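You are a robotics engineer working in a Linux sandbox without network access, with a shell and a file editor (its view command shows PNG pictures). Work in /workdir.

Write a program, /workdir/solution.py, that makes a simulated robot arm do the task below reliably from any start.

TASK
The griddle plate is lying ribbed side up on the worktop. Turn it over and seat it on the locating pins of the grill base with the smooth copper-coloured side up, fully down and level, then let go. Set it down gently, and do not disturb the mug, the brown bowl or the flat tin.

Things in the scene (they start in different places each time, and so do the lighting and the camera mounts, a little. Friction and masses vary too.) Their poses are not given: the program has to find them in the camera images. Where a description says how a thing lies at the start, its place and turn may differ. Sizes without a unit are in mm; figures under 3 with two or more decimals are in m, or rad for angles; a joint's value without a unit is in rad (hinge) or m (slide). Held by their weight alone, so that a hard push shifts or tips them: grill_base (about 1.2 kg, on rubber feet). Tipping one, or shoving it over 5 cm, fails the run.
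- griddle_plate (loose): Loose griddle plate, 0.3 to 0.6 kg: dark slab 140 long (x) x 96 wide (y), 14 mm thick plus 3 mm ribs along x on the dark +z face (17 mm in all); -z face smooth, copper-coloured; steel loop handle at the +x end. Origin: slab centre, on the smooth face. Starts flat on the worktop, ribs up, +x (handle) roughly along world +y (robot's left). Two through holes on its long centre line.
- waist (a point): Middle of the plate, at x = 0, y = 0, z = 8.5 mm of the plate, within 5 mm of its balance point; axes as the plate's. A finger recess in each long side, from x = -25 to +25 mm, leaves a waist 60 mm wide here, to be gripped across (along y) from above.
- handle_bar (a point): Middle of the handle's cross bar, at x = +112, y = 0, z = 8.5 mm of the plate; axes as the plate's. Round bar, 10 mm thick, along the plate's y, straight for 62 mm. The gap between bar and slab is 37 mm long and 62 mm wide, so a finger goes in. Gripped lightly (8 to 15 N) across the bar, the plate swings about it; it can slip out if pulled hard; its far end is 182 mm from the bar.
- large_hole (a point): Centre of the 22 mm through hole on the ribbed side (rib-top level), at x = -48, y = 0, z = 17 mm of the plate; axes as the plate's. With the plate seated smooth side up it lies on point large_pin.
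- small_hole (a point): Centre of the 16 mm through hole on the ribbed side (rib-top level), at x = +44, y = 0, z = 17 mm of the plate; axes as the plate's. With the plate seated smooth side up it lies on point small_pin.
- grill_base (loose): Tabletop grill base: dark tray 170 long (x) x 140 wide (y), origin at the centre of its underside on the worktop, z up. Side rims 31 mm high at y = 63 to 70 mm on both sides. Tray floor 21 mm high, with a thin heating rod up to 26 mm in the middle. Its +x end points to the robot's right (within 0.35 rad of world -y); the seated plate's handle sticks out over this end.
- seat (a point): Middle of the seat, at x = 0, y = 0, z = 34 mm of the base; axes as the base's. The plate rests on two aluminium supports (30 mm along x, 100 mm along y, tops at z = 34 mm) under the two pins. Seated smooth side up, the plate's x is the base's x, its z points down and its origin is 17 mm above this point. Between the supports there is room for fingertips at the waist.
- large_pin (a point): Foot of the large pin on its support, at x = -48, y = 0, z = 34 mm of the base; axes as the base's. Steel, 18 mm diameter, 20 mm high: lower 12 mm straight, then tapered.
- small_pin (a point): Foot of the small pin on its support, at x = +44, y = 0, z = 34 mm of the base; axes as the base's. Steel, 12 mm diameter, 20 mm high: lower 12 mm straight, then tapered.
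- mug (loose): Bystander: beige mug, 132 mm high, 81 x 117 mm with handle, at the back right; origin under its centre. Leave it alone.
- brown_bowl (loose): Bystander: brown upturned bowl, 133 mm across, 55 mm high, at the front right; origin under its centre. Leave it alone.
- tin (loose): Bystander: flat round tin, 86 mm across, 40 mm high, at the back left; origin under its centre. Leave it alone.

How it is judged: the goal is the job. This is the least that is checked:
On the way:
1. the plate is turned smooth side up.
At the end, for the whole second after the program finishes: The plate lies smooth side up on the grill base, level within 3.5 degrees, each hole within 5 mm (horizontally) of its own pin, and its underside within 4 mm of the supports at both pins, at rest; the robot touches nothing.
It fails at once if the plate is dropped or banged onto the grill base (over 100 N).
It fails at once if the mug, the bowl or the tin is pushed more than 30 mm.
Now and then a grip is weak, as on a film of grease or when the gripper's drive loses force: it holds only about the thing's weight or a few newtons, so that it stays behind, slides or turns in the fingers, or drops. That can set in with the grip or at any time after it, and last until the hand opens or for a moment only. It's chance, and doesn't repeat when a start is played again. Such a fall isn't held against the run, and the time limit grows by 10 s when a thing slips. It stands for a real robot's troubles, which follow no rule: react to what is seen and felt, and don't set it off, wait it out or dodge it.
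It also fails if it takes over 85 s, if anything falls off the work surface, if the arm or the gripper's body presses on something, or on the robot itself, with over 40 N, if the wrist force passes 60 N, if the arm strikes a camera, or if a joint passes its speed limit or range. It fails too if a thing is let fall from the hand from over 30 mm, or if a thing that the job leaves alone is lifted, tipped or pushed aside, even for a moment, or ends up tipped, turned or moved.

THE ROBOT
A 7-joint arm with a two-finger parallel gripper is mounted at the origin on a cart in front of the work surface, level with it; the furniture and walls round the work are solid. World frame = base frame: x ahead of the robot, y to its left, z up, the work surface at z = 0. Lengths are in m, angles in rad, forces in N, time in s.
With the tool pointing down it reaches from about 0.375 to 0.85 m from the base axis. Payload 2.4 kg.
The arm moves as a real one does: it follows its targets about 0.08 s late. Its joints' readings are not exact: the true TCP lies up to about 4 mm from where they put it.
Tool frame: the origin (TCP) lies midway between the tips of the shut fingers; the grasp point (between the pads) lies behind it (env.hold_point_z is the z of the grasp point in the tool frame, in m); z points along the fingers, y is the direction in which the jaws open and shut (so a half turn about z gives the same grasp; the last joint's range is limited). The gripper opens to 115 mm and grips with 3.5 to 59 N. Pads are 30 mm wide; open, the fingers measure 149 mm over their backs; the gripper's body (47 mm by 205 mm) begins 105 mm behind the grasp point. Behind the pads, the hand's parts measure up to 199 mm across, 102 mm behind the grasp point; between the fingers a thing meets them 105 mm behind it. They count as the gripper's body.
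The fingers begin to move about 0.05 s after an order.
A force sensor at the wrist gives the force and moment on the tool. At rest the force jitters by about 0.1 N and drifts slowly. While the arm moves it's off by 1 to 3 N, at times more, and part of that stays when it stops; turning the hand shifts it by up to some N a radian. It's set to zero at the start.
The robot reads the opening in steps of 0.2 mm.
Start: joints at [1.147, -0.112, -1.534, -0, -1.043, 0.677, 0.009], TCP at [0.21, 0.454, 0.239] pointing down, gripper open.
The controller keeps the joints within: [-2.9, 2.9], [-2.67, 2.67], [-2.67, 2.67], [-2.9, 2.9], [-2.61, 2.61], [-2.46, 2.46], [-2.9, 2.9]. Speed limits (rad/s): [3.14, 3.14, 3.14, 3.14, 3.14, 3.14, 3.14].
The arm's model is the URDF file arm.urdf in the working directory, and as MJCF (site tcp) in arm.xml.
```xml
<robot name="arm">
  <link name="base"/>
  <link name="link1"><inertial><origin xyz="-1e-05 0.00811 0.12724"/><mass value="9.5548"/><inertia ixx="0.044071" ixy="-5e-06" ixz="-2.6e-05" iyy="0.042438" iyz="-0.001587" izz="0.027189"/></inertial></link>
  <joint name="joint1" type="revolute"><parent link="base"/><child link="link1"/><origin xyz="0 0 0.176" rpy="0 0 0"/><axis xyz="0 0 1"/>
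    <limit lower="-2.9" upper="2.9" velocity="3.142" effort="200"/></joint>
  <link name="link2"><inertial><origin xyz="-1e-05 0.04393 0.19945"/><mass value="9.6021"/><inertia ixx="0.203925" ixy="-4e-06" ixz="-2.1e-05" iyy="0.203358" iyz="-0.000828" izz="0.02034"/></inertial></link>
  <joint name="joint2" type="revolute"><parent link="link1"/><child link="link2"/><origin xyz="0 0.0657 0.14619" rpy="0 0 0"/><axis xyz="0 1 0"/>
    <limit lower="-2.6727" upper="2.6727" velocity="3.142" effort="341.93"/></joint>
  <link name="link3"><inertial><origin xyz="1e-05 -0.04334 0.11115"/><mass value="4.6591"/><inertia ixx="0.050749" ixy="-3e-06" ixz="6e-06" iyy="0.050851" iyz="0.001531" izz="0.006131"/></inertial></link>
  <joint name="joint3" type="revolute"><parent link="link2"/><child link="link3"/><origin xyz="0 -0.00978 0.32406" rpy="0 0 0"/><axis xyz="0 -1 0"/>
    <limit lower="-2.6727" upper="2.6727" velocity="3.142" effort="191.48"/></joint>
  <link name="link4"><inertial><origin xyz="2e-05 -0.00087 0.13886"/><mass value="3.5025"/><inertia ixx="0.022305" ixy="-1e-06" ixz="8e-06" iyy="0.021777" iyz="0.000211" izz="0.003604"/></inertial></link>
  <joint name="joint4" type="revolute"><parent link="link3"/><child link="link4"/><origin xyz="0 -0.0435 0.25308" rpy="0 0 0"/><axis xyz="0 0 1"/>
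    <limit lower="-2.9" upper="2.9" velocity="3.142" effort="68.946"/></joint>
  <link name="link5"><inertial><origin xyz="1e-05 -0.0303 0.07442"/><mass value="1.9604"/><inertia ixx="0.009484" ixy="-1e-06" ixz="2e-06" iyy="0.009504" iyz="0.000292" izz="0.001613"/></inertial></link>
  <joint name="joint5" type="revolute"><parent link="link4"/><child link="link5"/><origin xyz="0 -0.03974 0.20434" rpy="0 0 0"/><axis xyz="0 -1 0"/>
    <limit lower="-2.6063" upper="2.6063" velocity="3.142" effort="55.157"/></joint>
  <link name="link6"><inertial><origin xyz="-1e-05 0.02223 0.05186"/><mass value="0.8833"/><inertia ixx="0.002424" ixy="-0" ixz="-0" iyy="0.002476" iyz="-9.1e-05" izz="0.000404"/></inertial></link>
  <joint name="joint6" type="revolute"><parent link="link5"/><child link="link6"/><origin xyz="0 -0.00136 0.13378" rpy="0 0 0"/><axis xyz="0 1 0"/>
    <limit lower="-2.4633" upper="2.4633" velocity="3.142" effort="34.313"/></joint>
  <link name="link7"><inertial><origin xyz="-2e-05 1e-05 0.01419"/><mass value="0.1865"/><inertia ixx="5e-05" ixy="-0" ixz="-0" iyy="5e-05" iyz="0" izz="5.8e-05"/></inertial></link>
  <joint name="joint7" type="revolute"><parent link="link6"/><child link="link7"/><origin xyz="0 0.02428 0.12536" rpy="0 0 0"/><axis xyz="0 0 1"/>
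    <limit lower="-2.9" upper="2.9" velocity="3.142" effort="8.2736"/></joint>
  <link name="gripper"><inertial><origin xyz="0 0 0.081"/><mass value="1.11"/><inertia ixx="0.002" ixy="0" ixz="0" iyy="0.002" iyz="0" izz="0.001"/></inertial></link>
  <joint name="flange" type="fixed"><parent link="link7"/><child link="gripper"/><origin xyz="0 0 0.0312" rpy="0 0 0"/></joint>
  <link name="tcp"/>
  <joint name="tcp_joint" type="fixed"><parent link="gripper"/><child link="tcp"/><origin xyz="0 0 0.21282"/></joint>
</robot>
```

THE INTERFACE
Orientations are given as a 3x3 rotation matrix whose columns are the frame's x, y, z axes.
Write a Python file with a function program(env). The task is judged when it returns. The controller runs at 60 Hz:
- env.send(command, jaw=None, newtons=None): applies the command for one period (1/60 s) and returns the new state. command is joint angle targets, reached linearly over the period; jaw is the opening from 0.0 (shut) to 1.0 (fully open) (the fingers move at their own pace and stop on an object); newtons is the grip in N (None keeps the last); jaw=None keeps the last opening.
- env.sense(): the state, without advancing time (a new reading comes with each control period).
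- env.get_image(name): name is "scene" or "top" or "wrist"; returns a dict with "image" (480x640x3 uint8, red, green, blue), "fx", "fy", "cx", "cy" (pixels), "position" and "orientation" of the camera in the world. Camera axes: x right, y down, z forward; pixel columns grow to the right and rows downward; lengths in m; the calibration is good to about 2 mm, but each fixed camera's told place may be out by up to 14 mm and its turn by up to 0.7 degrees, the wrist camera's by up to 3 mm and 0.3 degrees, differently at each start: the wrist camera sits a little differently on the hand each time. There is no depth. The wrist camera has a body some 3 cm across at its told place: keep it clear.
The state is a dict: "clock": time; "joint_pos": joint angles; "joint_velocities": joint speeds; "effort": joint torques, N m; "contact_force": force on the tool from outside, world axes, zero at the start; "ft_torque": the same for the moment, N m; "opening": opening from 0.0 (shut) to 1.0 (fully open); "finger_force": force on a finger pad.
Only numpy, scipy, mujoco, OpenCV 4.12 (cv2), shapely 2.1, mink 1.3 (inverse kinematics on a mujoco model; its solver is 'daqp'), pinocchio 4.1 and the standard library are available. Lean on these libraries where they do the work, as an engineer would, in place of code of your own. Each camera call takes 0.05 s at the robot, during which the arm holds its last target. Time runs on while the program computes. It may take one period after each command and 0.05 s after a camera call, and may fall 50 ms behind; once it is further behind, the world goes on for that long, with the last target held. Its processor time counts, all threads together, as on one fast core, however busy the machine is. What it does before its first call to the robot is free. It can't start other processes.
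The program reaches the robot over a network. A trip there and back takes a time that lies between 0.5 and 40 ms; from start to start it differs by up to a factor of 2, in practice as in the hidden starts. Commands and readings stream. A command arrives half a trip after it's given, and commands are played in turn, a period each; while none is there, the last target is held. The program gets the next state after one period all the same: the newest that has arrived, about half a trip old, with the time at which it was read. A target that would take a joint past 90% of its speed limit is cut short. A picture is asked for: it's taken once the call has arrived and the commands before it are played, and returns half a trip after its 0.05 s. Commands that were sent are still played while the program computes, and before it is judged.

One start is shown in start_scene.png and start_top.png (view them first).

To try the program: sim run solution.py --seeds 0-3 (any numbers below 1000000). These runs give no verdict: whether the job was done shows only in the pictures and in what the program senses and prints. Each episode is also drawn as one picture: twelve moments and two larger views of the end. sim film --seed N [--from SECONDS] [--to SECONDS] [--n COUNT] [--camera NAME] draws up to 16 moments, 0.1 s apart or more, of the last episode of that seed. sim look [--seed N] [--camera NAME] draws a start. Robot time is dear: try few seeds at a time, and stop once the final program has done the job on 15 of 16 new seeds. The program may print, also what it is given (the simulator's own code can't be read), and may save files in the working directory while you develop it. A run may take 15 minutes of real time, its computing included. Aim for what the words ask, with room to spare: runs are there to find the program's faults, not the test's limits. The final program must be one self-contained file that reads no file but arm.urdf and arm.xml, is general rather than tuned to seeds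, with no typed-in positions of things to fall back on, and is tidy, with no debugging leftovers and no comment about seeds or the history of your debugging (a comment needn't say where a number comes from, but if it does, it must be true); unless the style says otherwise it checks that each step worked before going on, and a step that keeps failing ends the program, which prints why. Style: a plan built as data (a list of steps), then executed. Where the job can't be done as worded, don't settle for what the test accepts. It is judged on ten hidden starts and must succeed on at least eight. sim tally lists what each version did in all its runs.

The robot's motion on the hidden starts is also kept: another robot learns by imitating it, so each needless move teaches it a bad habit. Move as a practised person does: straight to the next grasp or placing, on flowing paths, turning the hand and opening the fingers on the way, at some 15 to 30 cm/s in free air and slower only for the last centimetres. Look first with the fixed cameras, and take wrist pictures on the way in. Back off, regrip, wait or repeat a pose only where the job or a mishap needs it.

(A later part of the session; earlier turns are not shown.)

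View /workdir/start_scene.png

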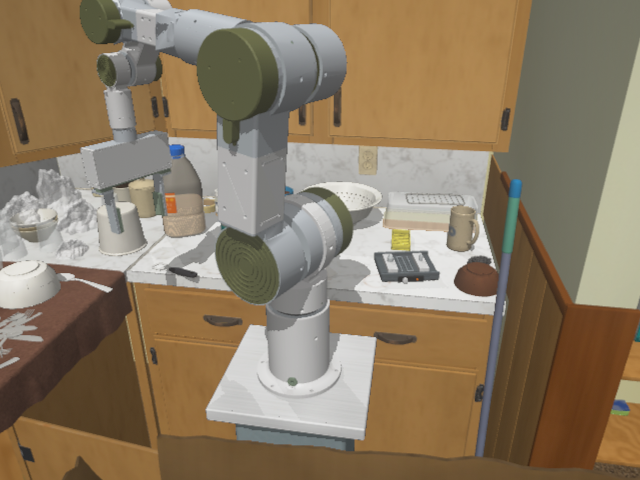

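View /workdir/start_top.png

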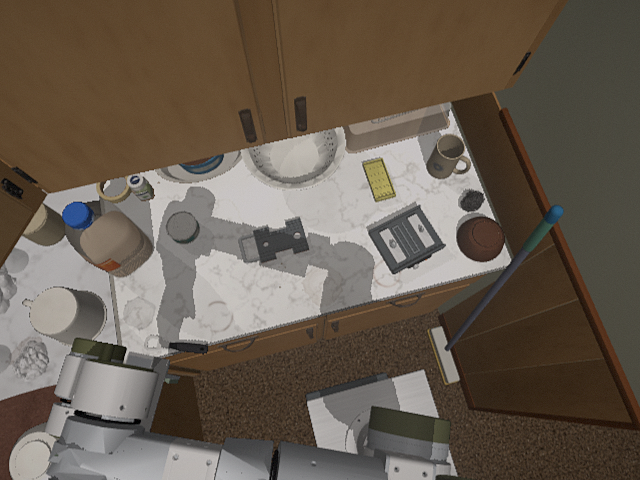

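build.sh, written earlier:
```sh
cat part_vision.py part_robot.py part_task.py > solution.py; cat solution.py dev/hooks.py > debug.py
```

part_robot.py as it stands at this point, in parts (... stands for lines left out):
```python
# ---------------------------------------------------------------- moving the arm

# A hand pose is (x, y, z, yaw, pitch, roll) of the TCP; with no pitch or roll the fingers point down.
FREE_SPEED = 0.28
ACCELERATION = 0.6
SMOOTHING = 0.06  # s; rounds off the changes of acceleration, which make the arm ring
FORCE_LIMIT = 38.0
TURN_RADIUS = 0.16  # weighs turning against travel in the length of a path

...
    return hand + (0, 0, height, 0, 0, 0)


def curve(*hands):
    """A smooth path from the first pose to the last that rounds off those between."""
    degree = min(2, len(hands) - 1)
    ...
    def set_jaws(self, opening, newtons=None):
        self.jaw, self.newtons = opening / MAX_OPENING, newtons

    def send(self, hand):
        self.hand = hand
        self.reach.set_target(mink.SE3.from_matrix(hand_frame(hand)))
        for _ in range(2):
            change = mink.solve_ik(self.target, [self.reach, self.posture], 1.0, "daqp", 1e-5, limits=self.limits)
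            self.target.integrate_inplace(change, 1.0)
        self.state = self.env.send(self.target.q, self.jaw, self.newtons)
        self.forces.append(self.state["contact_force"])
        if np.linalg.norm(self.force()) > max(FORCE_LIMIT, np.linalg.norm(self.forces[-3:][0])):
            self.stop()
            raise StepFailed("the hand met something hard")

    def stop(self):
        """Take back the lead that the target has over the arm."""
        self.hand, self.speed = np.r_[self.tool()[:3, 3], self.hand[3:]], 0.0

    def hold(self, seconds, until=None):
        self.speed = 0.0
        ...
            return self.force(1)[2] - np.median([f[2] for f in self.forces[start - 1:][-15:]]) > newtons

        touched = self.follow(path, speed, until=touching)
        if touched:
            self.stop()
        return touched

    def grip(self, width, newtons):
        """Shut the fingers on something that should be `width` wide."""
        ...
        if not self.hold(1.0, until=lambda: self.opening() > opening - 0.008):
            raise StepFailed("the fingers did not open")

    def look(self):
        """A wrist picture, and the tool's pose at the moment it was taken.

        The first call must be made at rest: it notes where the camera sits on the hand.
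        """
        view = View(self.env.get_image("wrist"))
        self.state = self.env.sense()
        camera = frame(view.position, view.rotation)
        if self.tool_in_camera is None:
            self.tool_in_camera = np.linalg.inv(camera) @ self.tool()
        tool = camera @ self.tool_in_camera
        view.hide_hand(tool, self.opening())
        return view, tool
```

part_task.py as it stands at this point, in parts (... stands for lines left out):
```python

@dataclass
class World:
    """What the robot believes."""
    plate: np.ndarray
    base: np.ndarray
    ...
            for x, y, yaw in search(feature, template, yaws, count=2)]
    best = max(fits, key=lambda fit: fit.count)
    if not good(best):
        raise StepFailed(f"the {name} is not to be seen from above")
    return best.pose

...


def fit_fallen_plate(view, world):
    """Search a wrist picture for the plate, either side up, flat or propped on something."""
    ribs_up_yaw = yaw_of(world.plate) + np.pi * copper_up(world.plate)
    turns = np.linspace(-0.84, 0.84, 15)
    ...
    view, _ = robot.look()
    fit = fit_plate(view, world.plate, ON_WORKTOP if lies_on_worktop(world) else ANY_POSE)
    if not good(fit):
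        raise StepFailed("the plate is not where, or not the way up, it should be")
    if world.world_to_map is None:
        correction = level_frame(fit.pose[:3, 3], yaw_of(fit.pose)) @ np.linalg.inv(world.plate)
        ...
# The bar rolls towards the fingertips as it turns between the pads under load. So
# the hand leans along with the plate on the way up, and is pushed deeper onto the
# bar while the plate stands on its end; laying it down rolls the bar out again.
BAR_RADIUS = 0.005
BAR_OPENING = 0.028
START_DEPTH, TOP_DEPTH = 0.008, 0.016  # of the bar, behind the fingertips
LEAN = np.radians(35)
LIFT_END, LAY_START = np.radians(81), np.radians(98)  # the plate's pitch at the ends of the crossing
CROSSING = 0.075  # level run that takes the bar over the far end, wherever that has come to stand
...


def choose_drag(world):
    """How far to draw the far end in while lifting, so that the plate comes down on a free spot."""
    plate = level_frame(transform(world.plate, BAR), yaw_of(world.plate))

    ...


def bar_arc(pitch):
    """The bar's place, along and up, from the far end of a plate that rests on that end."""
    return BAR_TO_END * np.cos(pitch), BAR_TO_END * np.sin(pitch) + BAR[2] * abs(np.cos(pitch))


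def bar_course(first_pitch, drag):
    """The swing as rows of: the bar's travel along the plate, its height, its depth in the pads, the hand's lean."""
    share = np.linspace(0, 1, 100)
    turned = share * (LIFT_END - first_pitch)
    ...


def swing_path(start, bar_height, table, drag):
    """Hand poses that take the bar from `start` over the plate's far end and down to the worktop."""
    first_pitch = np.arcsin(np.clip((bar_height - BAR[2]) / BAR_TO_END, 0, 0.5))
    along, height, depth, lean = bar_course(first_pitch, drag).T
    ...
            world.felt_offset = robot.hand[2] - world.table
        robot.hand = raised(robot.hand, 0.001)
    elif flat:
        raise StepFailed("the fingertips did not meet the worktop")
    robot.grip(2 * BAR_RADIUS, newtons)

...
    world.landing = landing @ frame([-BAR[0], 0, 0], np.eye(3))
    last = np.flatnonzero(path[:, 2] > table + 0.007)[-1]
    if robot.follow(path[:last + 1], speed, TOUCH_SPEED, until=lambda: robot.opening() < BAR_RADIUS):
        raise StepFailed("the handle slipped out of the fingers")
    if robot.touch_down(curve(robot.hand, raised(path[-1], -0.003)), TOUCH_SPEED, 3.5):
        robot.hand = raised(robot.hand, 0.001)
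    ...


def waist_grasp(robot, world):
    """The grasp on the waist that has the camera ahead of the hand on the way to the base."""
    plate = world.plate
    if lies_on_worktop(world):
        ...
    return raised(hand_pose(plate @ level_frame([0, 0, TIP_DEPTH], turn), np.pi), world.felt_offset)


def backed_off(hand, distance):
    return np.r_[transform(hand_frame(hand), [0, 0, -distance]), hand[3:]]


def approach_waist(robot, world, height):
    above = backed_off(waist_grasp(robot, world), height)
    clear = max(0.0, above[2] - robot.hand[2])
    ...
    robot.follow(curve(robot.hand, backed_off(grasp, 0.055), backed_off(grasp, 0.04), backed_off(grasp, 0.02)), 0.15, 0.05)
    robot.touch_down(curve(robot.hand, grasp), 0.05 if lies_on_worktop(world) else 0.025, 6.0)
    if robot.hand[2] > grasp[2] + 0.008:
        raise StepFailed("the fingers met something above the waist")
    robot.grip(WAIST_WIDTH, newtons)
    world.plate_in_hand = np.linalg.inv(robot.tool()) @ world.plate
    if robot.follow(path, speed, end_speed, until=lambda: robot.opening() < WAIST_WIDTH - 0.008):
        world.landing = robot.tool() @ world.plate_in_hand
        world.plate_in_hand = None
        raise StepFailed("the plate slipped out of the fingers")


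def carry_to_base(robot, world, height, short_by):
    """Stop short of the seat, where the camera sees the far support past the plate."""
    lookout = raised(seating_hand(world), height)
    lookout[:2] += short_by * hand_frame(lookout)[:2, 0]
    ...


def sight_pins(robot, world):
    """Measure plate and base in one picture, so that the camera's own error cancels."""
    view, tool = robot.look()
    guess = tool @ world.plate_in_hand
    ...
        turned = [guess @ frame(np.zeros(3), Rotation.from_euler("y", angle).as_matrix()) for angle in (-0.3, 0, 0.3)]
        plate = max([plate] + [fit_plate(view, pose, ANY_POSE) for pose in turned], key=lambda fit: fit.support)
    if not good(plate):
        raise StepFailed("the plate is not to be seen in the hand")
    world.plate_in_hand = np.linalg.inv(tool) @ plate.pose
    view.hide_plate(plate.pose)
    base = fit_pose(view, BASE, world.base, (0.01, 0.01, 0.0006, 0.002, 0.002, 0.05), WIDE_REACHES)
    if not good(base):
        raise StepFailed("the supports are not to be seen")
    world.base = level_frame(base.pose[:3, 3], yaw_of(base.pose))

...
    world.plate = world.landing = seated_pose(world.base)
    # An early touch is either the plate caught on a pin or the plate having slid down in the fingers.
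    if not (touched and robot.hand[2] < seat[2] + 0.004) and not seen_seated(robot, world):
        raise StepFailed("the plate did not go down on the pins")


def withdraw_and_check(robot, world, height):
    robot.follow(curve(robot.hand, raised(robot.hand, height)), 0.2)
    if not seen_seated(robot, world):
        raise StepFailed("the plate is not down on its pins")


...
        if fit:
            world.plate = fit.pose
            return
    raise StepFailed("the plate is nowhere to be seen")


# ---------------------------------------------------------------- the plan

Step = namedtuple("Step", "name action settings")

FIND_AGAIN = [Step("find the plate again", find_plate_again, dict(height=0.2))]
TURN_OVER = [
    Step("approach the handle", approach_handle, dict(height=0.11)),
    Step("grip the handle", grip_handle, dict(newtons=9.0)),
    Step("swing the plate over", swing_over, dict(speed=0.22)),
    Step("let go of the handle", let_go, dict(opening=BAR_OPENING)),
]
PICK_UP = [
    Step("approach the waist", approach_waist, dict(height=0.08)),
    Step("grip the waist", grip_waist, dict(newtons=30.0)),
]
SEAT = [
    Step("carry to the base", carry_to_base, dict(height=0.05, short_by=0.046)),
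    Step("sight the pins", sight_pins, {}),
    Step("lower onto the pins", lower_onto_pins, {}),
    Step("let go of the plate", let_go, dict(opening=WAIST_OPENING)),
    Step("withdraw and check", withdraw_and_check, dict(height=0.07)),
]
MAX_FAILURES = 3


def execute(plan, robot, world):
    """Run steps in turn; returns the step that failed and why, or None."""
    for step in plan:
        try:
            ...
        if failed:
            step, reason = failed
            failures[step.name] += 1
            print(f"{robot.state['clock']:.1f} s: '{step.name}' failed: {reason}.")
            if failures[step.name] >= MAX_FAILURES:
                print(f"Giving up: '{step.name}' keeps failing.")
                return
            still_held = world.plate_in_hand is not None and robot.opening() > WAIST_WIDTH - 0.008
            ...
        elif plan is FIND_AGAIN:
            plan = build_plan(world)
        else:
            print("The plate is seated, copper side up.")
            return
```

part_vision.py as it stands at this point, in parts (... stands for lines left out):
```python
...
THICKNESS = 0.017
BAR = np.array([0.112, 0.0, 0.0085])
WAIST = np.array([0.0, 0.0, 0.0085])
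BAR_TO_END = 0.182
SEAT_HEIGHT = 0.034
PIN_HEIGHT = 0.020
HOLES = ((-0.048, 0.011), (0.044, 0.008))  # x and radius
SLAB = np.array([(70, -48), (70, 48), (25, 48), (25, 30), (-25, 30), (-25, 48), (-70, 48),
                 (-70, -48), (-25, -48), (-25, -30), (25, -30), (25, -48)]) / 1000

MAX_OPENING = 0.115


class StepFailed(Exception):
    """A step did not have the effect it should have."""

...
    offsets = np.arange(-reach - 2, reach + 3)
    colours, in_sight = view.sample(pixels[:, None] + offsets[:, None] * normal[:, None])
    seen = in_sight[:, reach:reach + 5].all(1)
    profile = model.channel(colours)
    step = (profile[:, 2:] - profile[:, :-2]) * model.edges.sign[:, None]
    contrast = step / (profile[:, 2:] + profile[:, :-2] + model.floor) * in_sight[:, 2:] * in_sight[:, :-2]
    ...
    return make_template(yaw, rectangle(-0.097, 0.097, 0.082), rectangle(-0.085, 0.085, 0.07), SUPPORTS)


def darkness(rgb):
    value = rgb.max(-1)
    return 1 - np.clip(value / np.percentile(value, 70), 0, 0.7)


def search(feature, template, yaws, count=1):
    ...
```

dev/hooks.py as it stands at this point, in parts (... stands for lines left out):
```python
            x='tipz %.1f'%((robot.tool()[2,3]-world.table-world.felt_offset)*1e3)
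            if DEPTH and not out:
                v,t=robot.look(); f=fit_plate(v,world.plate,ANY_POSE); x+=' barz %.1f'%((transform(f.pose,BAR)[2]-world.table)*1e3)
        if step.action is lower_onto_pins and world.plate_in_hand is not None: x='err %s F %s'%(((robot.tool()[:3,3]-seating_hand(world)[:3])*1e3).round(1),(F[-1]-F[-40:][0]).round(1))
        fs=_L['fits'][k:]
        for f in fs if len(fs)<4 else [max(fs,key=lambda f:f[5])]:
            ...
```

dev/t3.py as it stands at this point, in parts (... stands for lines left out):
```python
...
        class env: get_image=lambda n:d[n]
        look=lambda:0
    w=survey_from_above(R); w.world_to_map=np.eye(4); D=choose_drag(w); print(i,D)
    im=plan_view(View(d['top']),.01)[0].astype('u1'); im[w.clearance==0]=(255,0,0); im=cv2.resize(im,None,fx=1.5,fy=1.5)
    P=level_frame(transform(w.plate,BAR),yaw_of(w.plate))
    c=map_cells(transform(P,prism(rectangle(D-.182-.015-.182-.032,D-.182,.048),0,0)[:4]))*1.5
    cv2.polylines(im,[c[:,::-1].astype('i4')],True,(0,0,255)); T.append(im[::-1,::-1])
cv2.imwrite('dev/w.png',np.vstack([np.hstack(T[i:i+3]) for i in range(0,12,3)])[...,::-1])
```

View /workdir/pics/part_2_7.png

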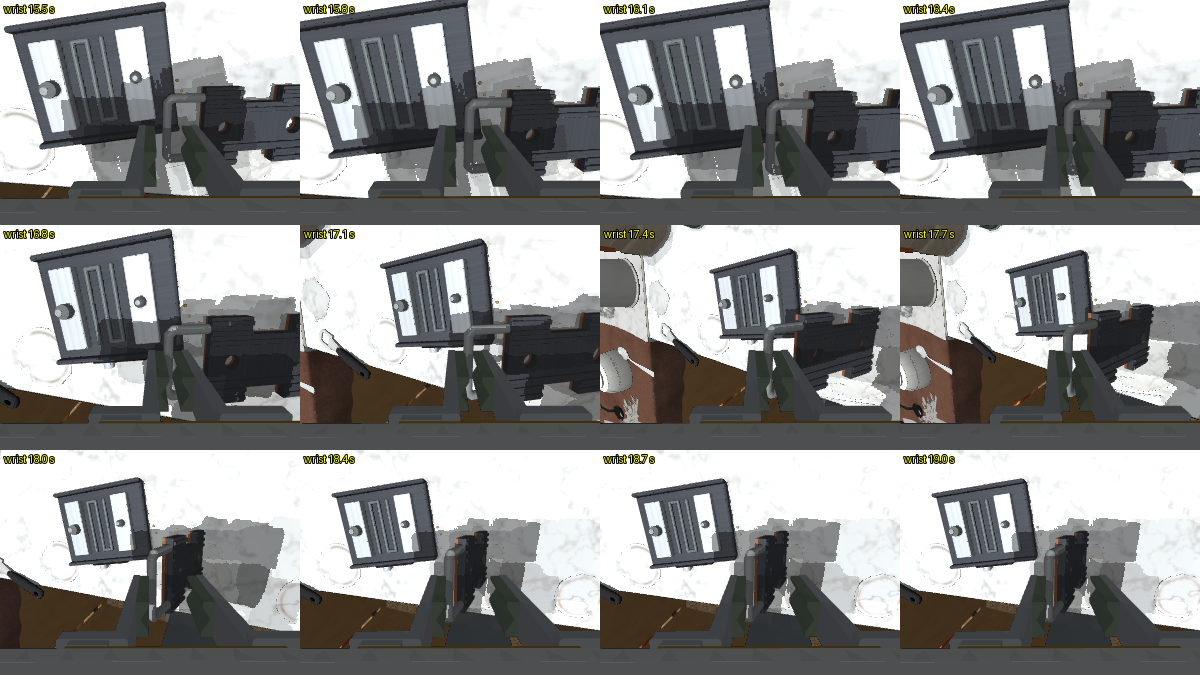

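```bash
cd /workdir; python - <<'E'
s=open('part_robot.py').read()
s=s.replace('''        self.hand, self.speed = np.r_[self.tool()[:3, 3], self.hand[3:]], 0.0
''','''        self.hand, self.speed = hand_pose(self.tool(), self.hand[3]), 0.0
''').replace("FORCE_LIMIT = 38.0","FORCE_LIMIT = 33.0")
s=s.replace('''        if touched:
            self.stop()
        return touched
''','''        if touched:
            self.hand = np.r_[self.tool()[:3, 3], self.hand[3:]]
        return touched
''')
s=s.replace("        self.reach.set_target(mink.SE3","        self.reach.set_target(mink.SE3")
open('part_robot.py','w').write(s)
E
cat > part_task.py <<'E'


# ---------------------------------------------------------------- finding the things

GOOD_SUPPORT = 0.55  # share of the outline in sight that must lie on edges in the picture
ON_WORKTOP = (0.02, 0.02, 0.004, 0.01, 0.01, 0.1)
ANY_POSE = (0.03, 0.03, 0.03, 0.3, 0.3, 0.2)
WIDE_REACHES = (26, 18, 12, 8, 5, 3, 3)


@dataclass
class World:
    """What the robot believes."""
    plate: np.ndarray
    base: np.ndarray
    clearance: np.ndarray  # per map cell, the distance to the nearest other thing
    headroom: np.ndarray  # the same for things tall enough to meet the gripper's body
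    world_to_map: np.ndarray = None  # known once the wrist camera has seen the plate too
    table: float = 0.0  # height of the worktop as the wrist camera sees it
    felt_offset: float = 0.0  # a height as the fingers feel it, less that height as seen
    ribs_up_spot: np.ndarray = None  # free places for the plate on the worktop
    copper_up_spot: np.ndarray = None
    expected: np.ndarray = None  # where the plate should be if it has left the hand
    plate_in_hand: np.ndarray = None  # known while the waist is gripped
    seating_tries: int = 0  # with the present grip


def good(fit):
    return fit.support > GOOD_SUPPORT and fit.count > 45


def most_edges(fits):
    return max(fits, key=lambda fit: fit.count)


def find_from_above(view, feature, template, model, yaws, name):
    best = most_edges(
        fit_pose(view, model, level_frame([x, y, 0], yaw), (0.02, 0.02, 2e-4, 1e-3, 1e-3, 0.1), (4, 3, 2, 2))
        for x, y, yaw in search(feature, template, yaws, count=2))
    if not good(best):
        raise StepFailed(f"the {name} is not to be seen from above")
    return best.pose


def obstacle_maps(view, plate, base):
    """Distances to all that is darker or more colourful than the worktop, and to what is beige like the mug."""
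    rgb = cv2.blur(plan_view(view, 0.01)[0], (2, 2))
    rgb /= np.percentile(rgb, 70, axis=(0, 1))
    value = rgb.max(-1)
    colourful = value - rgb.min(-1) > 0.13 * value + 0.015
    red, green, blue = rgb.transpose(2, 0, 1)
    beige = colourful & (red > 1.03 * green) & (red < 1.27 * green) & (blue > 0.55 * red)
    tall = cv2.morphologyEx(beige.astype(np.uint8), cv2.MORPH_OPEN, np.ones((4, 4), np.uint8))
    taken = ((value < 0.33) | colourful).astype(np.uint8)
    for pose, outline, state in ((plate, rectangle(-0.082, 0.125, 0.06), 0), (base, rectangle(-0.087, 0.087, 0.08), 1)):
        fill(taken, map_cells(transform(pose, np.c_[outline, np.zeros(4)])), state)
    return [np.minimum(cv2.distanceTransform(1 - mask, cv2.DIST_L2, 3) * CELL, 1.0) for mask in (taken, tall)]


def survey_from_above(robot):
    view = View(robot.env.get_image("top"))
    feature = darkness(plan_view(view, 0.015)[0])
    turns = np.linspace(-0.72, 0.72, 13)
    plate = find_from_above(view, feature, plate_template, RIBBED, np.pi / 2 + turns, "plate")
    base = find_from_above(view, feature, base_template, BASE, -np.pi / 2 + turns[3:-3], "grill base")
    return World(plate, base, *obstacle_maps(view, plate, base))


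def room(world, distances, pose, x0, x1, half_width):
    """The least value of a distance map over a rectangle given in the frame `pose`."""
    x, y = np.meshgrid(np.linspace(x0, x1, 12), np.linspace(-half_width, half_width, 7))
    points = transform(world.world_to_map @ pose, np.c_[x.ravel(), y.ravel(), np.zeros(x.size)])
    cells = np.clip(np.round(map_cells(points)).astype(int), 0, np.array(distances.shape) - 1)
    return distances[tuple(cells.T)].min()


def lies_on_worktop(world):
    return tilt_of(world.plate) < 0.06 and transform(world.plate, WAIST)[2] - world.table < 0.018


def fit_plate(view, guess, spread):
    return fit_pose(view, COPPER if copper_up(guess) else RIBBED, guess, spread, WIDE_REACHES)


def adopt_plate(world, pose):
    """Take over the wrist camera's pose of the plate; the first one also shows the top camera's error."""
    if world.world_to_map is None:
        correction = level_frame(pose[:3, 3], yaw_of(pose)) @ np.linalg.inv(world.plate)
        world.base = correction @ world.base
        world.world_to_map = np.linalg.inv(correction)
        world.table = pose[2, 3]
        world.ribs_up_spot = pose
    world.plate = pose


def refine_plate(robot, world):
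    fit = fit_plate(robot.look()[0], world.plate, ON_WORKTOP if lies_on_worktop(world) else ANY_POSE)
    if not good(fit):
        raise StepFailed("the plate is not where, or not the way up, it should be")
    adopt_plate(world, fit.pose)


def fit_fallen_plate(view, world):
    """Search a wrist picture for the plate, either side up, flat or propped on something."""
    ribs_up_yaw = yaw_of(world.plate) + np.pi * copper_up(world.plate)
    turns = np.linspace(-0.84, 0.84, 15)
    for inverted, channel, heights in ((True, copperness, (THICKNESS, 0.055)), (False, darkness, (0.0, 0.025))):
        fits = []
        for height in world.table + np.array(heights):
            colours, in_sight = plan_view(view, height)
            feature = channel(colours, in_sight) if channel is darkness else channel(colours)
            feature[~in_sight] = feature[in_sight].mean()
            for x, y, yaw in search(feature, plate_template, ribs_up_yaw + np.pi * inverted + turns, count=2):
                rough = fit_plate(view, level_frame([x, y, height], yaw, inverted), ANY_POSE)
                fits.append(fit_plate(view, rough.pose, ANY_POSE))
        fits = [fit for fit in fits if good(fit) and fit.count > 80 and tilt_of(fit.pose) < 0.8]
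        if fits:
            return most_edges(fits)
    return None


def find_plate_again(robot, world):
    """Lift the open hand clear and look over the places where the plate may have come to lie."""
    robot.release(max(robot.opening(), WAIST_OPENING if world.plate_in_hand is not None else BAR_OPENING))
    world.plate_in_hand = None
    height = 0.14 if copper_up(world.plate) else 0.2
    places = [pose[:2, 3] for pose in (world.expected, world.plate) if pose is not None]
    for place in [np.clip(robot.hand[:2], np.min(places, 0), np.max(places, 0))] + places:
        top = raised(robot.hand, max(0.0, height - robot.hand[2]))
        robot.follow(curve(robot.hand, (robot.hand + top) / 2, top, np.r_[place, height, robot.hand[3], 0, 0]))
        fit = fit_fallen_plate(robot.look()[0], world)
        if fit:
            adopt_plate(world, fit.pose)
            return
        height = 0.2
        robot.set_jaws(MAX_OPENING)
    raise StepFailed("the plate is nowhere to be seen")


# ---------------------------------------------------------------- turning the plate over

# The bar rolls towards the fingertips as it turns between the pads under load. So
# the hand leans along with the plate on the way up, and is pushed deeper onto the
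# bar while the plate stands on its end; laying it down rolls the bar out again.
START_DEPTH, TOP_DEPTH = 0.008, 0.016  # of the bar, behind the fingertips
LEAN = np.radians(35)
LIFT_END, LAY_START = np.radians(81), np.radians(98)  # the plate's pitch at the ends of the crossing
CROSSING = 0.075  # level run that takes the bar over the far end, wherever that has come to stand
TRAIL = 0.022  # the far end is drawn along on the way down, so that it cannot prop the bar up
NEAREST_REACH = 0.39
FARTHEST_X = 0.60  # keeps the wrist and its camera clear of the wall cupboards


def handle_grasp(plate):
    return np.r_[transform(plate, BAR) - START_DEPTH * UP, np.pi + wrap(yaw_of(plate) - np.pi / 2), 0, 0]


def bar_arc(pitch):
    """The bar's place, along and up, from the far end of a plate that rests on that end."""
    return BAR_TO_END * np.cos(pitch), BAR_TO_END * np.sin(pitch) + BAR[2] * abs(np.cos(pitch))


def bar_course(drag):
    """The swing as rows of: the bar's travel along the plate, its height, its depth in the pads, the hand's lean."""
    share = np.linspace(0, 1, 100)
    turned = share * LIFT_END
    along, height = bar_arc(turned)
    lean = LEAN * np.tanh(turned / LEAN)
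    drawn_in = drag * (along[0] - along) / (along[0] - along[-1])
    lift = np.c_[along - along[0] + drawn_in, height, START_DEPTH - BAR_RADIUS * (turned - lean), lean]

    cross = np.c_[lift[-1, 0] - CROSSING * share, np.full_like(share, height[-1]),
                  lift[-1, 2] + (TOP_DEPTH - lift[-1, 2]) * smoothstep(share / 0.6),
                  lean[-1] * (1 - smoothstep(share / 0.9))]

    turned = share * (np.pi - LAY_START)
    along, height = bar_arc(LAY_START + turned)
    lay = np.c_[cross[-1, 0] + along - along[0] - TRAIL * share * (2 - share), height,
                TOP_DEPTH - BAR_RADIUS * turned, np.zeros_like(share)]
    return np.vstack([lift, cross[2::3], lay[1:]])


def swing_path(start, table, drag):
    """Hand poses that take the bar from `start` over the plate's far end and down to the worktop."""
    along, height, depth, lean = bar_course(drag).T
    path = np.tile(start, (len(along), 1))
    path[:, :3] += np.outer(along + depth * np.sin(lean), hand_frame(start)[:3, 1])
    path[:, 2] = table + height - depth * np.cos(lean)
    path[:, 2] += (start[2] - path[0, 2]) * (1 - smoothstep(np.arange(len(path)) / 60))
    path[:, 5] = -lean
    path = np.pad(path, ((12, 12), (0, 0)), mode="reflect", reflect_type="odd")
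    return gaussian_filter1d(path, 2.5, axis=0)[12:-12]


def choose_drag(world):
    """How far to draw the far end in while lifting, so that the plate comes down on a free spot."""
    at_bar = level_frame(transform(world.plate, BAR), yaw_of(world.plate))
    drags = np.arange(0.0, 0.26, 0.01)
    # Should the bar slip on the way up, the plate falls back by up to the drag beyond where it lay.
    free_behind = max(drag for drag in drags if drag == 0 or room(world, world.clearance, at_bar, 0, drag, 0.041) > 0.01)
    travel = bar_course(0.0)[-1, 0]

    def cost(drag):
        pivot, bar = drag - BAR_TO_END, drag + travel
        end = bar + BAR_TO_END
        spare = min(room(world, world.clearance, at_bar, end - 0.14, pivot + 0.01, 0.048),
                    room(world, world.clearance, at_bar, bar, end, 0.041),
                    room(world, world.clearance, at_bar, bar - 0.032, bar, 0.016),
                    room(world, world.headroom, at_bar, bar - 0.105, bar, 0.025) - 0.02)
        stops = transform(at_bar, [(bar, 0, 0), (end - 0.07, 0, 0), (pivot, 0, 0), (pivot - 0.2, 0, 0)])
        out_of_reach = (max(0, NEAREST_REACH - np.hypot(*stops[:3, :2].T).min())
                        + max(0, stops[:, 0].max() - FARTHEST_X))
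        return 40 * max(0, 0.03 - spare) + 20 * out_of_reach + 2 * max(0, drag - free_behind) + abs(drag - 0.13)

    return min(drags, key=cost)


def ready_to_swing(world):
    """Whether the plate lies flat with room for a finger behind its handle, as it does at the start."""
    if world.ribs_up_spot is None or np.linalg.norm(world.plate[:3, 3] - world.ribs_up_spot[:3, 3]) < 0.006:
        return True
    return lies_on_worktop(world) and room(world, world.clearance, world.plate, BAR[0], BAR[0] + 0.032, 0.016) > 0


def approach_handle(robot, world, height):
    above = raised(handle_grasp(world.plate), height)
    robot.set_jaws(BAR_OPENING)
    robot.follow(curve(robot.hand, raised(above, np.clip(robot.hand[2] - above[2], 0, 0.09)), above),
                 end_speed=LOOK_SPEED)
    refine_plate(robot, world)


def grip_handle(robot, world, newtons):
    """The fingertips go down to the worktop, for as deep a hold on the bar as it allows."""
    grasp = raised(handle_grasp(world.plate), world.felt_offset)
    robot.follow(curve(robot.hand, raised(grasp, 0.06), raised(grasp, 0.035), raised(grasp, 0.006)), 0.2, TOUCH_SPEED)
    touched = robot.touch_down(curve(robot.hand, raised(grasp, -0.009)), TOUCH_SPEED, 3.0)
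    if not touched or robot.hand[2] > grasp[2] + 0.006:
        raise StepFailed("the fingertips did not meet the worktop")
    world.felt_offset = robot.hand[2] - world.table
    robot.hand = raised(robot.hand, 0.001)
    robot.grip(2 * BAR_RADIUS, newtons)


def swing_over(robot, world, speed):
    table = world.table + world.felt_offset
    path = swing_path(robot.hand, table, choose_drag(world))
    at_bar = level_frame([*path[-1, :2], world.table + THICKNESS], yaw_of(world.plate) + np.pi, inverted=True)
    world.expected = world.copper_up_spot = at_bar @ level_frame([-BAR[0], 0, 0], 0)
    last = np.flatnonzero(path[:, 2] > table + 0.007)[-1]
    if robot.follow(path[:last + 1], speed, TOUCH_SPEED, until=lambda: abs(robot.opening() - 2 * BAR_RADIUS) > 0.004):
        robot.stop()
        raise StepFailed("the handle slipped out of the fingers")
    if robot.touch_down(curve(robot.hand, raised(path[-1], -0.003)), TOUCH_SPEED, 3.5):
        robot.hand = raised(robot.hand, 0.001)
    world.plate = world.expected


def let_go(robot, world, opening):
    robot.release(opening)
    world.plate_in_hand = None


# ---------------------------------------------------------------- carrying the plate by its waist

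TIP_DEPTH = 0.0145  # of the fingertips, below the plate's upper face
LEAST_TIP_DEPTH = 0.005
CARRY_CLEARANCE = SEAT_HEIGHT + PIN_HEIGHT + 0.015


def waist_grasp(robot, world):
    """The grasp on the waist that has the camera ahead of the hand on the way to the base."""
    upper_face = world.plate
    if not copper_up(upper_face):
        upper_face = upper_face @ level_frame(THICKNESS * UP, 0, inverted=True)
    if lies_on_worktop(world):
        upper_face = level_frame(upper_face[:3, 3], yaw_of(upper_face), inverted=True)
    travel = world.base[:3, 3] - upper_face[:3, 3]
    backwards = -travel if np.hypot(*travel[:2]) > 0.1 else hand_frame(robot.hand)[:3, 0]
    turn = 0 if upper_face[:3, 0] @ backwards > 0 else np.pi
    return raised(hand_pose(upper_face @ level_frame(TIP_DEPTH * UP, turn), np.pi), world.felt_offset)


def approach_waist(robot, world, height):
    above = backed_off(waist_grasp(robot, world), height)
    rise = max(0.0, above[2] - robot.hand[2])

    def open_once_clear():
        if robot.hand[2] > above[2] - 0.03:
            robot.set_jaws(WAIST_OPENING)

    robot.follow(curve(robot.hand, raised(robot.hand, 0.15 * rise), raised(robot.hand, rise), above),
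                 end_speed=LOOK_SPEED, until=open_once_clear)
    refine_plate(robot, world)


def grip_waist(robot, world, newtons):
    """On a plate that is propped up the fingers go in closer and slower, as they may meet what props it."""
    grasp = waist_grasp(robot, world)
    opening, speed = (WAIST_OPENING, 0.05) if lies_on_worktop(world) else (WAIST_WIDTH + 0.01, 0.02)
    robot.set_jaws(opening)
    robot.follow(curve(robot.hand, *(backed_off(grasp, distance) for distance in (0.055, 0.04, 0.022))), 0.15, speed)
    if robot.touch_down(curve(robot.hand, grasp), speed, 5.0):
        if np.linalg.norm(robot.hand[:3] - grasp[:3]) > TIP_DEPTH - LEAST_TIP_DEPTH:
            raise StepFailed("the fingers met something above the waist")
    robot.grip(WAIST_WIDTH, newtons)
    world.plate_in_hand = np.linalg.inv(robot.tool()) @ world.plate
    world.seating_tries = 0


def holds_waist(robot):
    return robot.opening() > WAIST_WIDTH - 0.008


def placing_hand(world, plate):
    return hand_pose(plate @ np.linalg.inv(world.plate_in_hand), np.pi)


def carry(robot, world, path, speed, end_speed):
    lost = robot.follow(path, speed, end_speed, until=lambda: not holds_waist(robot))
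    world.expected = robot.tool() @ world.plate_in_hand
    if lost:
        raise StepFailed("the plate slipped out of the fingers")


def carry_over(robot, world, goal, end_speed):
    """Straight up until the whole plate is above the pins, then across to `goal`."""
    corners = transform(robot.tool() @ world.plate_in_hand, prism(rectangle(-0.07, 0.117, 0.048), 0, THICKNESS))
    rise = max(goal[2] - robot.hand[2], world.table + CARRY_CLEARANCE - corners[:, 2].min(), 0.005)
    top = raised(robot.hand, rise)
    onward = top + (goal - top) * 0.09 / max(0.18, np.linalg.norm(goal[:3] - top[:3]))
    carry(robot, world, curve(robot.hand, raised(robot.hand, 0.2 * rise), top, onward, goal), 0.25, end_speed)


def set_down(robot, world):
    spot = world.copper_up_spot if copper_up(world.plate) else world.ribs_up_spot
    rest = raised(placing_hand(world, spot), world.felt_offset)
    carry_over(robot, world, raised(rest, CARRY_CLEARANCE), 0.0)
    world.plate = world.expected = spot
    path = curve(robot.hand, raised(rest, -0.005))
    robot.touch_down(path, np.interp(path[:, 2] - rest[2], (0.012, 0.04), (0.02, 0.06)), 8.0)


# ---------------------------------------------------------------- seating the plate

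def carry_to_base(robot, world, height, short_by):
    """Stop short of the seat, where the camera sees the far support past the plate."""
    world.seating_tries += 1
    lookout = raised(placing_hand(world, seated_pose(world.base)), height)
    lookout[:2] += short_by * hand_frame(lookout)[:2, 0]
    carry_over(robot, world, lookout, LOOK_SPEED)


def fit_held_plate(view, guess):
    fit = fit_plate(view, guess, (0.005, 0.005, 0.004, 0.03, 0.03, 0.03))
    if fit.support > 0.8:
        return fit
    turned = [guess @ frame(np.zeros(3), Rotation.from_euler("y", angle).as_matrix()) for angle in (-0.4, 0, 0.4)]
    return most_edges([fit] + [fit_plate(view, pose, ANY_POSE) for pose in turned])


def fit_base(view, guess):
    def fit_from(shift):
        return fit_pose(view, BASE, level_frame(shift, 0) @ guess, (0.01, 0.01, 6e-4, 2e-3, 2e-3, 0.05), WIDE_REACHES)

    fit = fit_from(np.zeros(3))
    if fit.support > 0.8:
        return fit
    return most_edges([fit] + [fit_from((x, y, 0)) for x in (-0.012, 0.012) for y in (-0.012, 0.012)])


def sight_pins(robot, world):
    """Measure plate and base in one picture, so that the camera's own error cancels."""
    view, tool = robot.look()
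    plate = fit_held_plate(view, tool @ world.plate_in_hand)
    if not good(plate):
        raise StepFailed("the plate is not to be seen in the hand")
    world.plate_in_hand = np.linalg.inv(tool) @ plate.pose
    if tilt_of(plate.pose) > 0.15:
        raise StepFailed("the plate has turned in the fingers")
    view.hide_plate(plate.pose)
    base = fit_base(view, world.base)
    if not good(base):
        raise StepFailed("the supports are not to be seen")
    world.base = level_frame(base.pose[:3, 3], yaw_of(base.pose))


def seen_seated(robot, world):
    seated = seated_pose(world.base)
    fit = fit_plate(robot.look()[0], seated, ANY_POSE)
    holes = [(x, 0, 0) for x, _ in HOLES]
    miss = transform(fit.pose, holes) - transform(seated, holes)
    return good(fit) and np.hypot(*miss[:, :2].T).max() < 0.005 and miss[:, 2].max() < 0.006


def lower_onto_pins(robot, world):
    seat = placing_hand(world, seated_pose(world.base))
    carry(robot, world, curve(robot.hand, *(raised(seat, PIN_HEIGHT + gap) for gap in (0.026, 0.014, 0.006))), 0.1, 0.03)
    world.plate = world.expected = seated_pose(world.base)
    path = curve(robot.hand, raised(seat, -0.007))
    touched = robot.touch_down(path, np.interp(path[:, 2] - seat[2], (0.003, 0.008), (TOUCH_SPEED, 0.03)), 8.0)
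    # An early touch is either the plate caught on a pin or the plate having slid down in the fingers.
    if not (touched and robot.hand[2] < seat[2] + 0.004) and not seen_seated(robot, world):
        raise StepFailed("the plate did not go down on the pins")


def withdraw_and_check(robot, world, height):
    robot.follow(curve(robot.hand, raised(robot.hand, height)), 0.2)
    if not seen_seated(robot, world):
        raise StepFailed("the plate is not down on its pins")


# ---------------------------------------------------------------- the plan

Step = namedtuple("Step", "name action settings")

TURN_OVER = [
    Step("approach the handle", approach_handle, dict(height=0.11)),
    Step("grip the handle", grip_handle, dict(newtons=9.0)),
    Step("swing the plate over", swing_over, dict(speed=0.22)),
    Step("let go of the handle", let_go, dict(opening=BAR_OPENING)),
]
PICK_UP = [
    Step("approach the waist", approach_waist, dict(height=0.08)),
    Step("grip the waist", grip_waist, dict(newtons=30.0)),
]
SEAT = [
    Step("carry to the base", carry_to_base, dict(height=0.05, short_by=0.046)),
    Step("sight the pins", sight_pins, {}),
    Step("lower onto the pins", lower_onto_pins, {}),
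    Step("let go of the plate", let_go, dict(opening=WAIST_OPENING)),
    Step("withdraw and check", withdraw_and_check, dict(height=0.07)),
]
SET_DOWN = [Step("set the plate down on a free spot", set_down, {})]
FIND_AGAIN = [Step("find the plate again", find_plate_again, {})]
MAX_FAILURES = 4


def build_plan(world):
    """The steps to take next: to the end of the job, or to a fresh look at the plate."""
    if world.plate_in_hand is not None:
        return SEAT if copper_up(world.plate) and world.seating_tries < 2 else SET_DOWN + FIND_AGAIN
    if copper_up(world.plate):
        return PICK_UP + SEAT
    if ready_to_swing(world):
        return TURN_OVER + PICK_UP + SEAT
    return PICK_UP + SET_DOWN + FIND_AGAIN


def execute(plan, robot, world):
    """Run steps in turn; returns the step that failed and why, or None."""
    for step in plan:
        try:
            step.action(robot, world, **step.settings)
        except StepFailed as reason:
            return step, reason
    return None


def program(env):
    robot = Robot(env)
    try:
        world = survey_from_above(robot)
    except StepFailed as reason:
        print(f"Giving up: {reason}.")
        return
    robot.locate_camera()
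    failures = Counter()
    plan = build_plan(world)
    while True:
        failed = execute(plan, robot, world)
        if not failed and plan[-1] is SEAT[-1]:
            print("The plate is seated, copper side up.")
            return
        if failed:
            step, reason = failed
            failures[step.name] += 1
            print(f"{robot.state['clock']:.1f} s: '{step.name}' failed: {reason}.")
            if failures[step.name] >= MAX_FAILURES:
                print(f"Giving up: '{step.name}' keeps failing.")
                robot.halt()
                return
        lost = failed and not (world.plate_in_hand is not None and holds_waist(robot))
        plan = FIND_AGAIN if lost else build_plan(world)
E
python - <<'E'
s=open('part_robot.py').read()
s=s.replace('''    def look(self):
        """A wrist picture, and the tool's pose at the moment it was taken.

        The first call must be made at rest: it notes where the camera sits on the hand.
        """
''','''    def locate_camera(self):
        """Note, with the arm at rest, where the wrist camera is said to sit on the hand."""
        shot = self.env.get_image("wrist")
        self.state = self.env.sense()
        self.tool_in_camera = np.linalg.inv(frame(shot["position"], shot["orientation"])) @ self.tool()

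    def look(self):
        """A wrist picture, and the tool's pose at the moment it was taken."""
''').replace('''        camera = frame(view.position, view.rotation)
        if self.tool_in_camera is None:
            self.tool_in_camera = np.linalg.inv(camera) @ self.tool()
        tool = camera @ self.tool_in_camera
''','''        tool = frame(view.position, view.rotation) @ self.tool_in_camera
''')
s=s.replace('''    def send(self, hand):
        self.hand = hand
''','''    def command(self, hand):
        self.hand = hand
''').replace('''        self.forces.append(self.state["contact_force"])
        if np''','''        self.forces.append(self.state["contact_force"])

    def send(self, hand):
        self.command(hand)
        if np''').replace("            self.stop()\n            raise","            self.halt()\n            raise")
a=s.index("    def stop(self)");b=s.index("    def hold(")
s=s[:a]+'''    def halt(self):
        """Stop where the arm is, taking back the lead that its target has over it."""
        self.speed = 0.0
        self.command(hand_pose(self.tool(), self.hand[3]))

'''+s[b:]
s=s.replace('''def curve(''','''def backed_off(hand, distance):
    return np.r_[transform(hand_frame(hand), -distance * UP), hand[3:]]


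def curve(''').replace("FREE_SPEED = 0.28\n","FREE_SPEED = 0.28\nLOOK_SPEED = 0.07  # while a wrist picture is taken on the way\nTOUCH_SPEED = 0.016\n")
open('part_robot.py','w').write(s)
s=open('part_task.py').read()
s=s.replace("robot.stop()","robot.halt()").replace("channel(colours, in_sight) if channel is darkness else channel(colours)","channel(colours)")
open('part_task.py','w').write(s)
s=open('part_vision.py').read()
s=s.replace("BAR_TO_END = 0.182\n","BAR_RADIUS = 0.005\nBAR_TO_END = 0.182\nWAIST_WIDTH = 0.060\n").replace("MAX_OPENING = 0.115\n","MAX_OPENING = 0.115\nBAR_OPENING = 0.028\nWAIST_OPENING = 0.082\n")
s=s.replace('''def darkness(rgb):
    value = rgb.max(-1)
    return 1 - np.clip(value / np.percentile(value, 70), 0, 0.7)''','''def darkness(rgb):
    """1 on black, falling to 0.3 on anything nearly as bright as the worktop."""
    value = rgb.max(-1)
    return 1 - np.clip(value / np.percentile(value, 85), 0, 0.7)''')
open('part_vision.py','w').write(s)
s=open('dev/hooks.py').read().replace("seating_hand(world)","placing_hand(world,seated_pose(world.base))").replace("is lower_onto_pins and world","is lower_onto_pins and not out and world")
open('dev/hooks.py','w').write(s)
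s=open('dev/t3.py').read().replace("im[w.clearance==0]=(255,0,0);","im[w.clearance==0]=(255,0,0); im[w.headroom==0]=(0,200,0);").replace("D-.182-.015-.182-.032","D+bar_course(0)[-1,0]-.032")
open('dev/t3.py','w').write(s)
E
sh build.sh; python dev/t3.py
```

View /workdir/dev/w.png

```text
0 0.08
1 0.14
2 0.2
3 0.13
4 0.25
5 0.12
6 0.1
7 0.04
8 0.08
9 0.11
10 0.24
11 0.19
```

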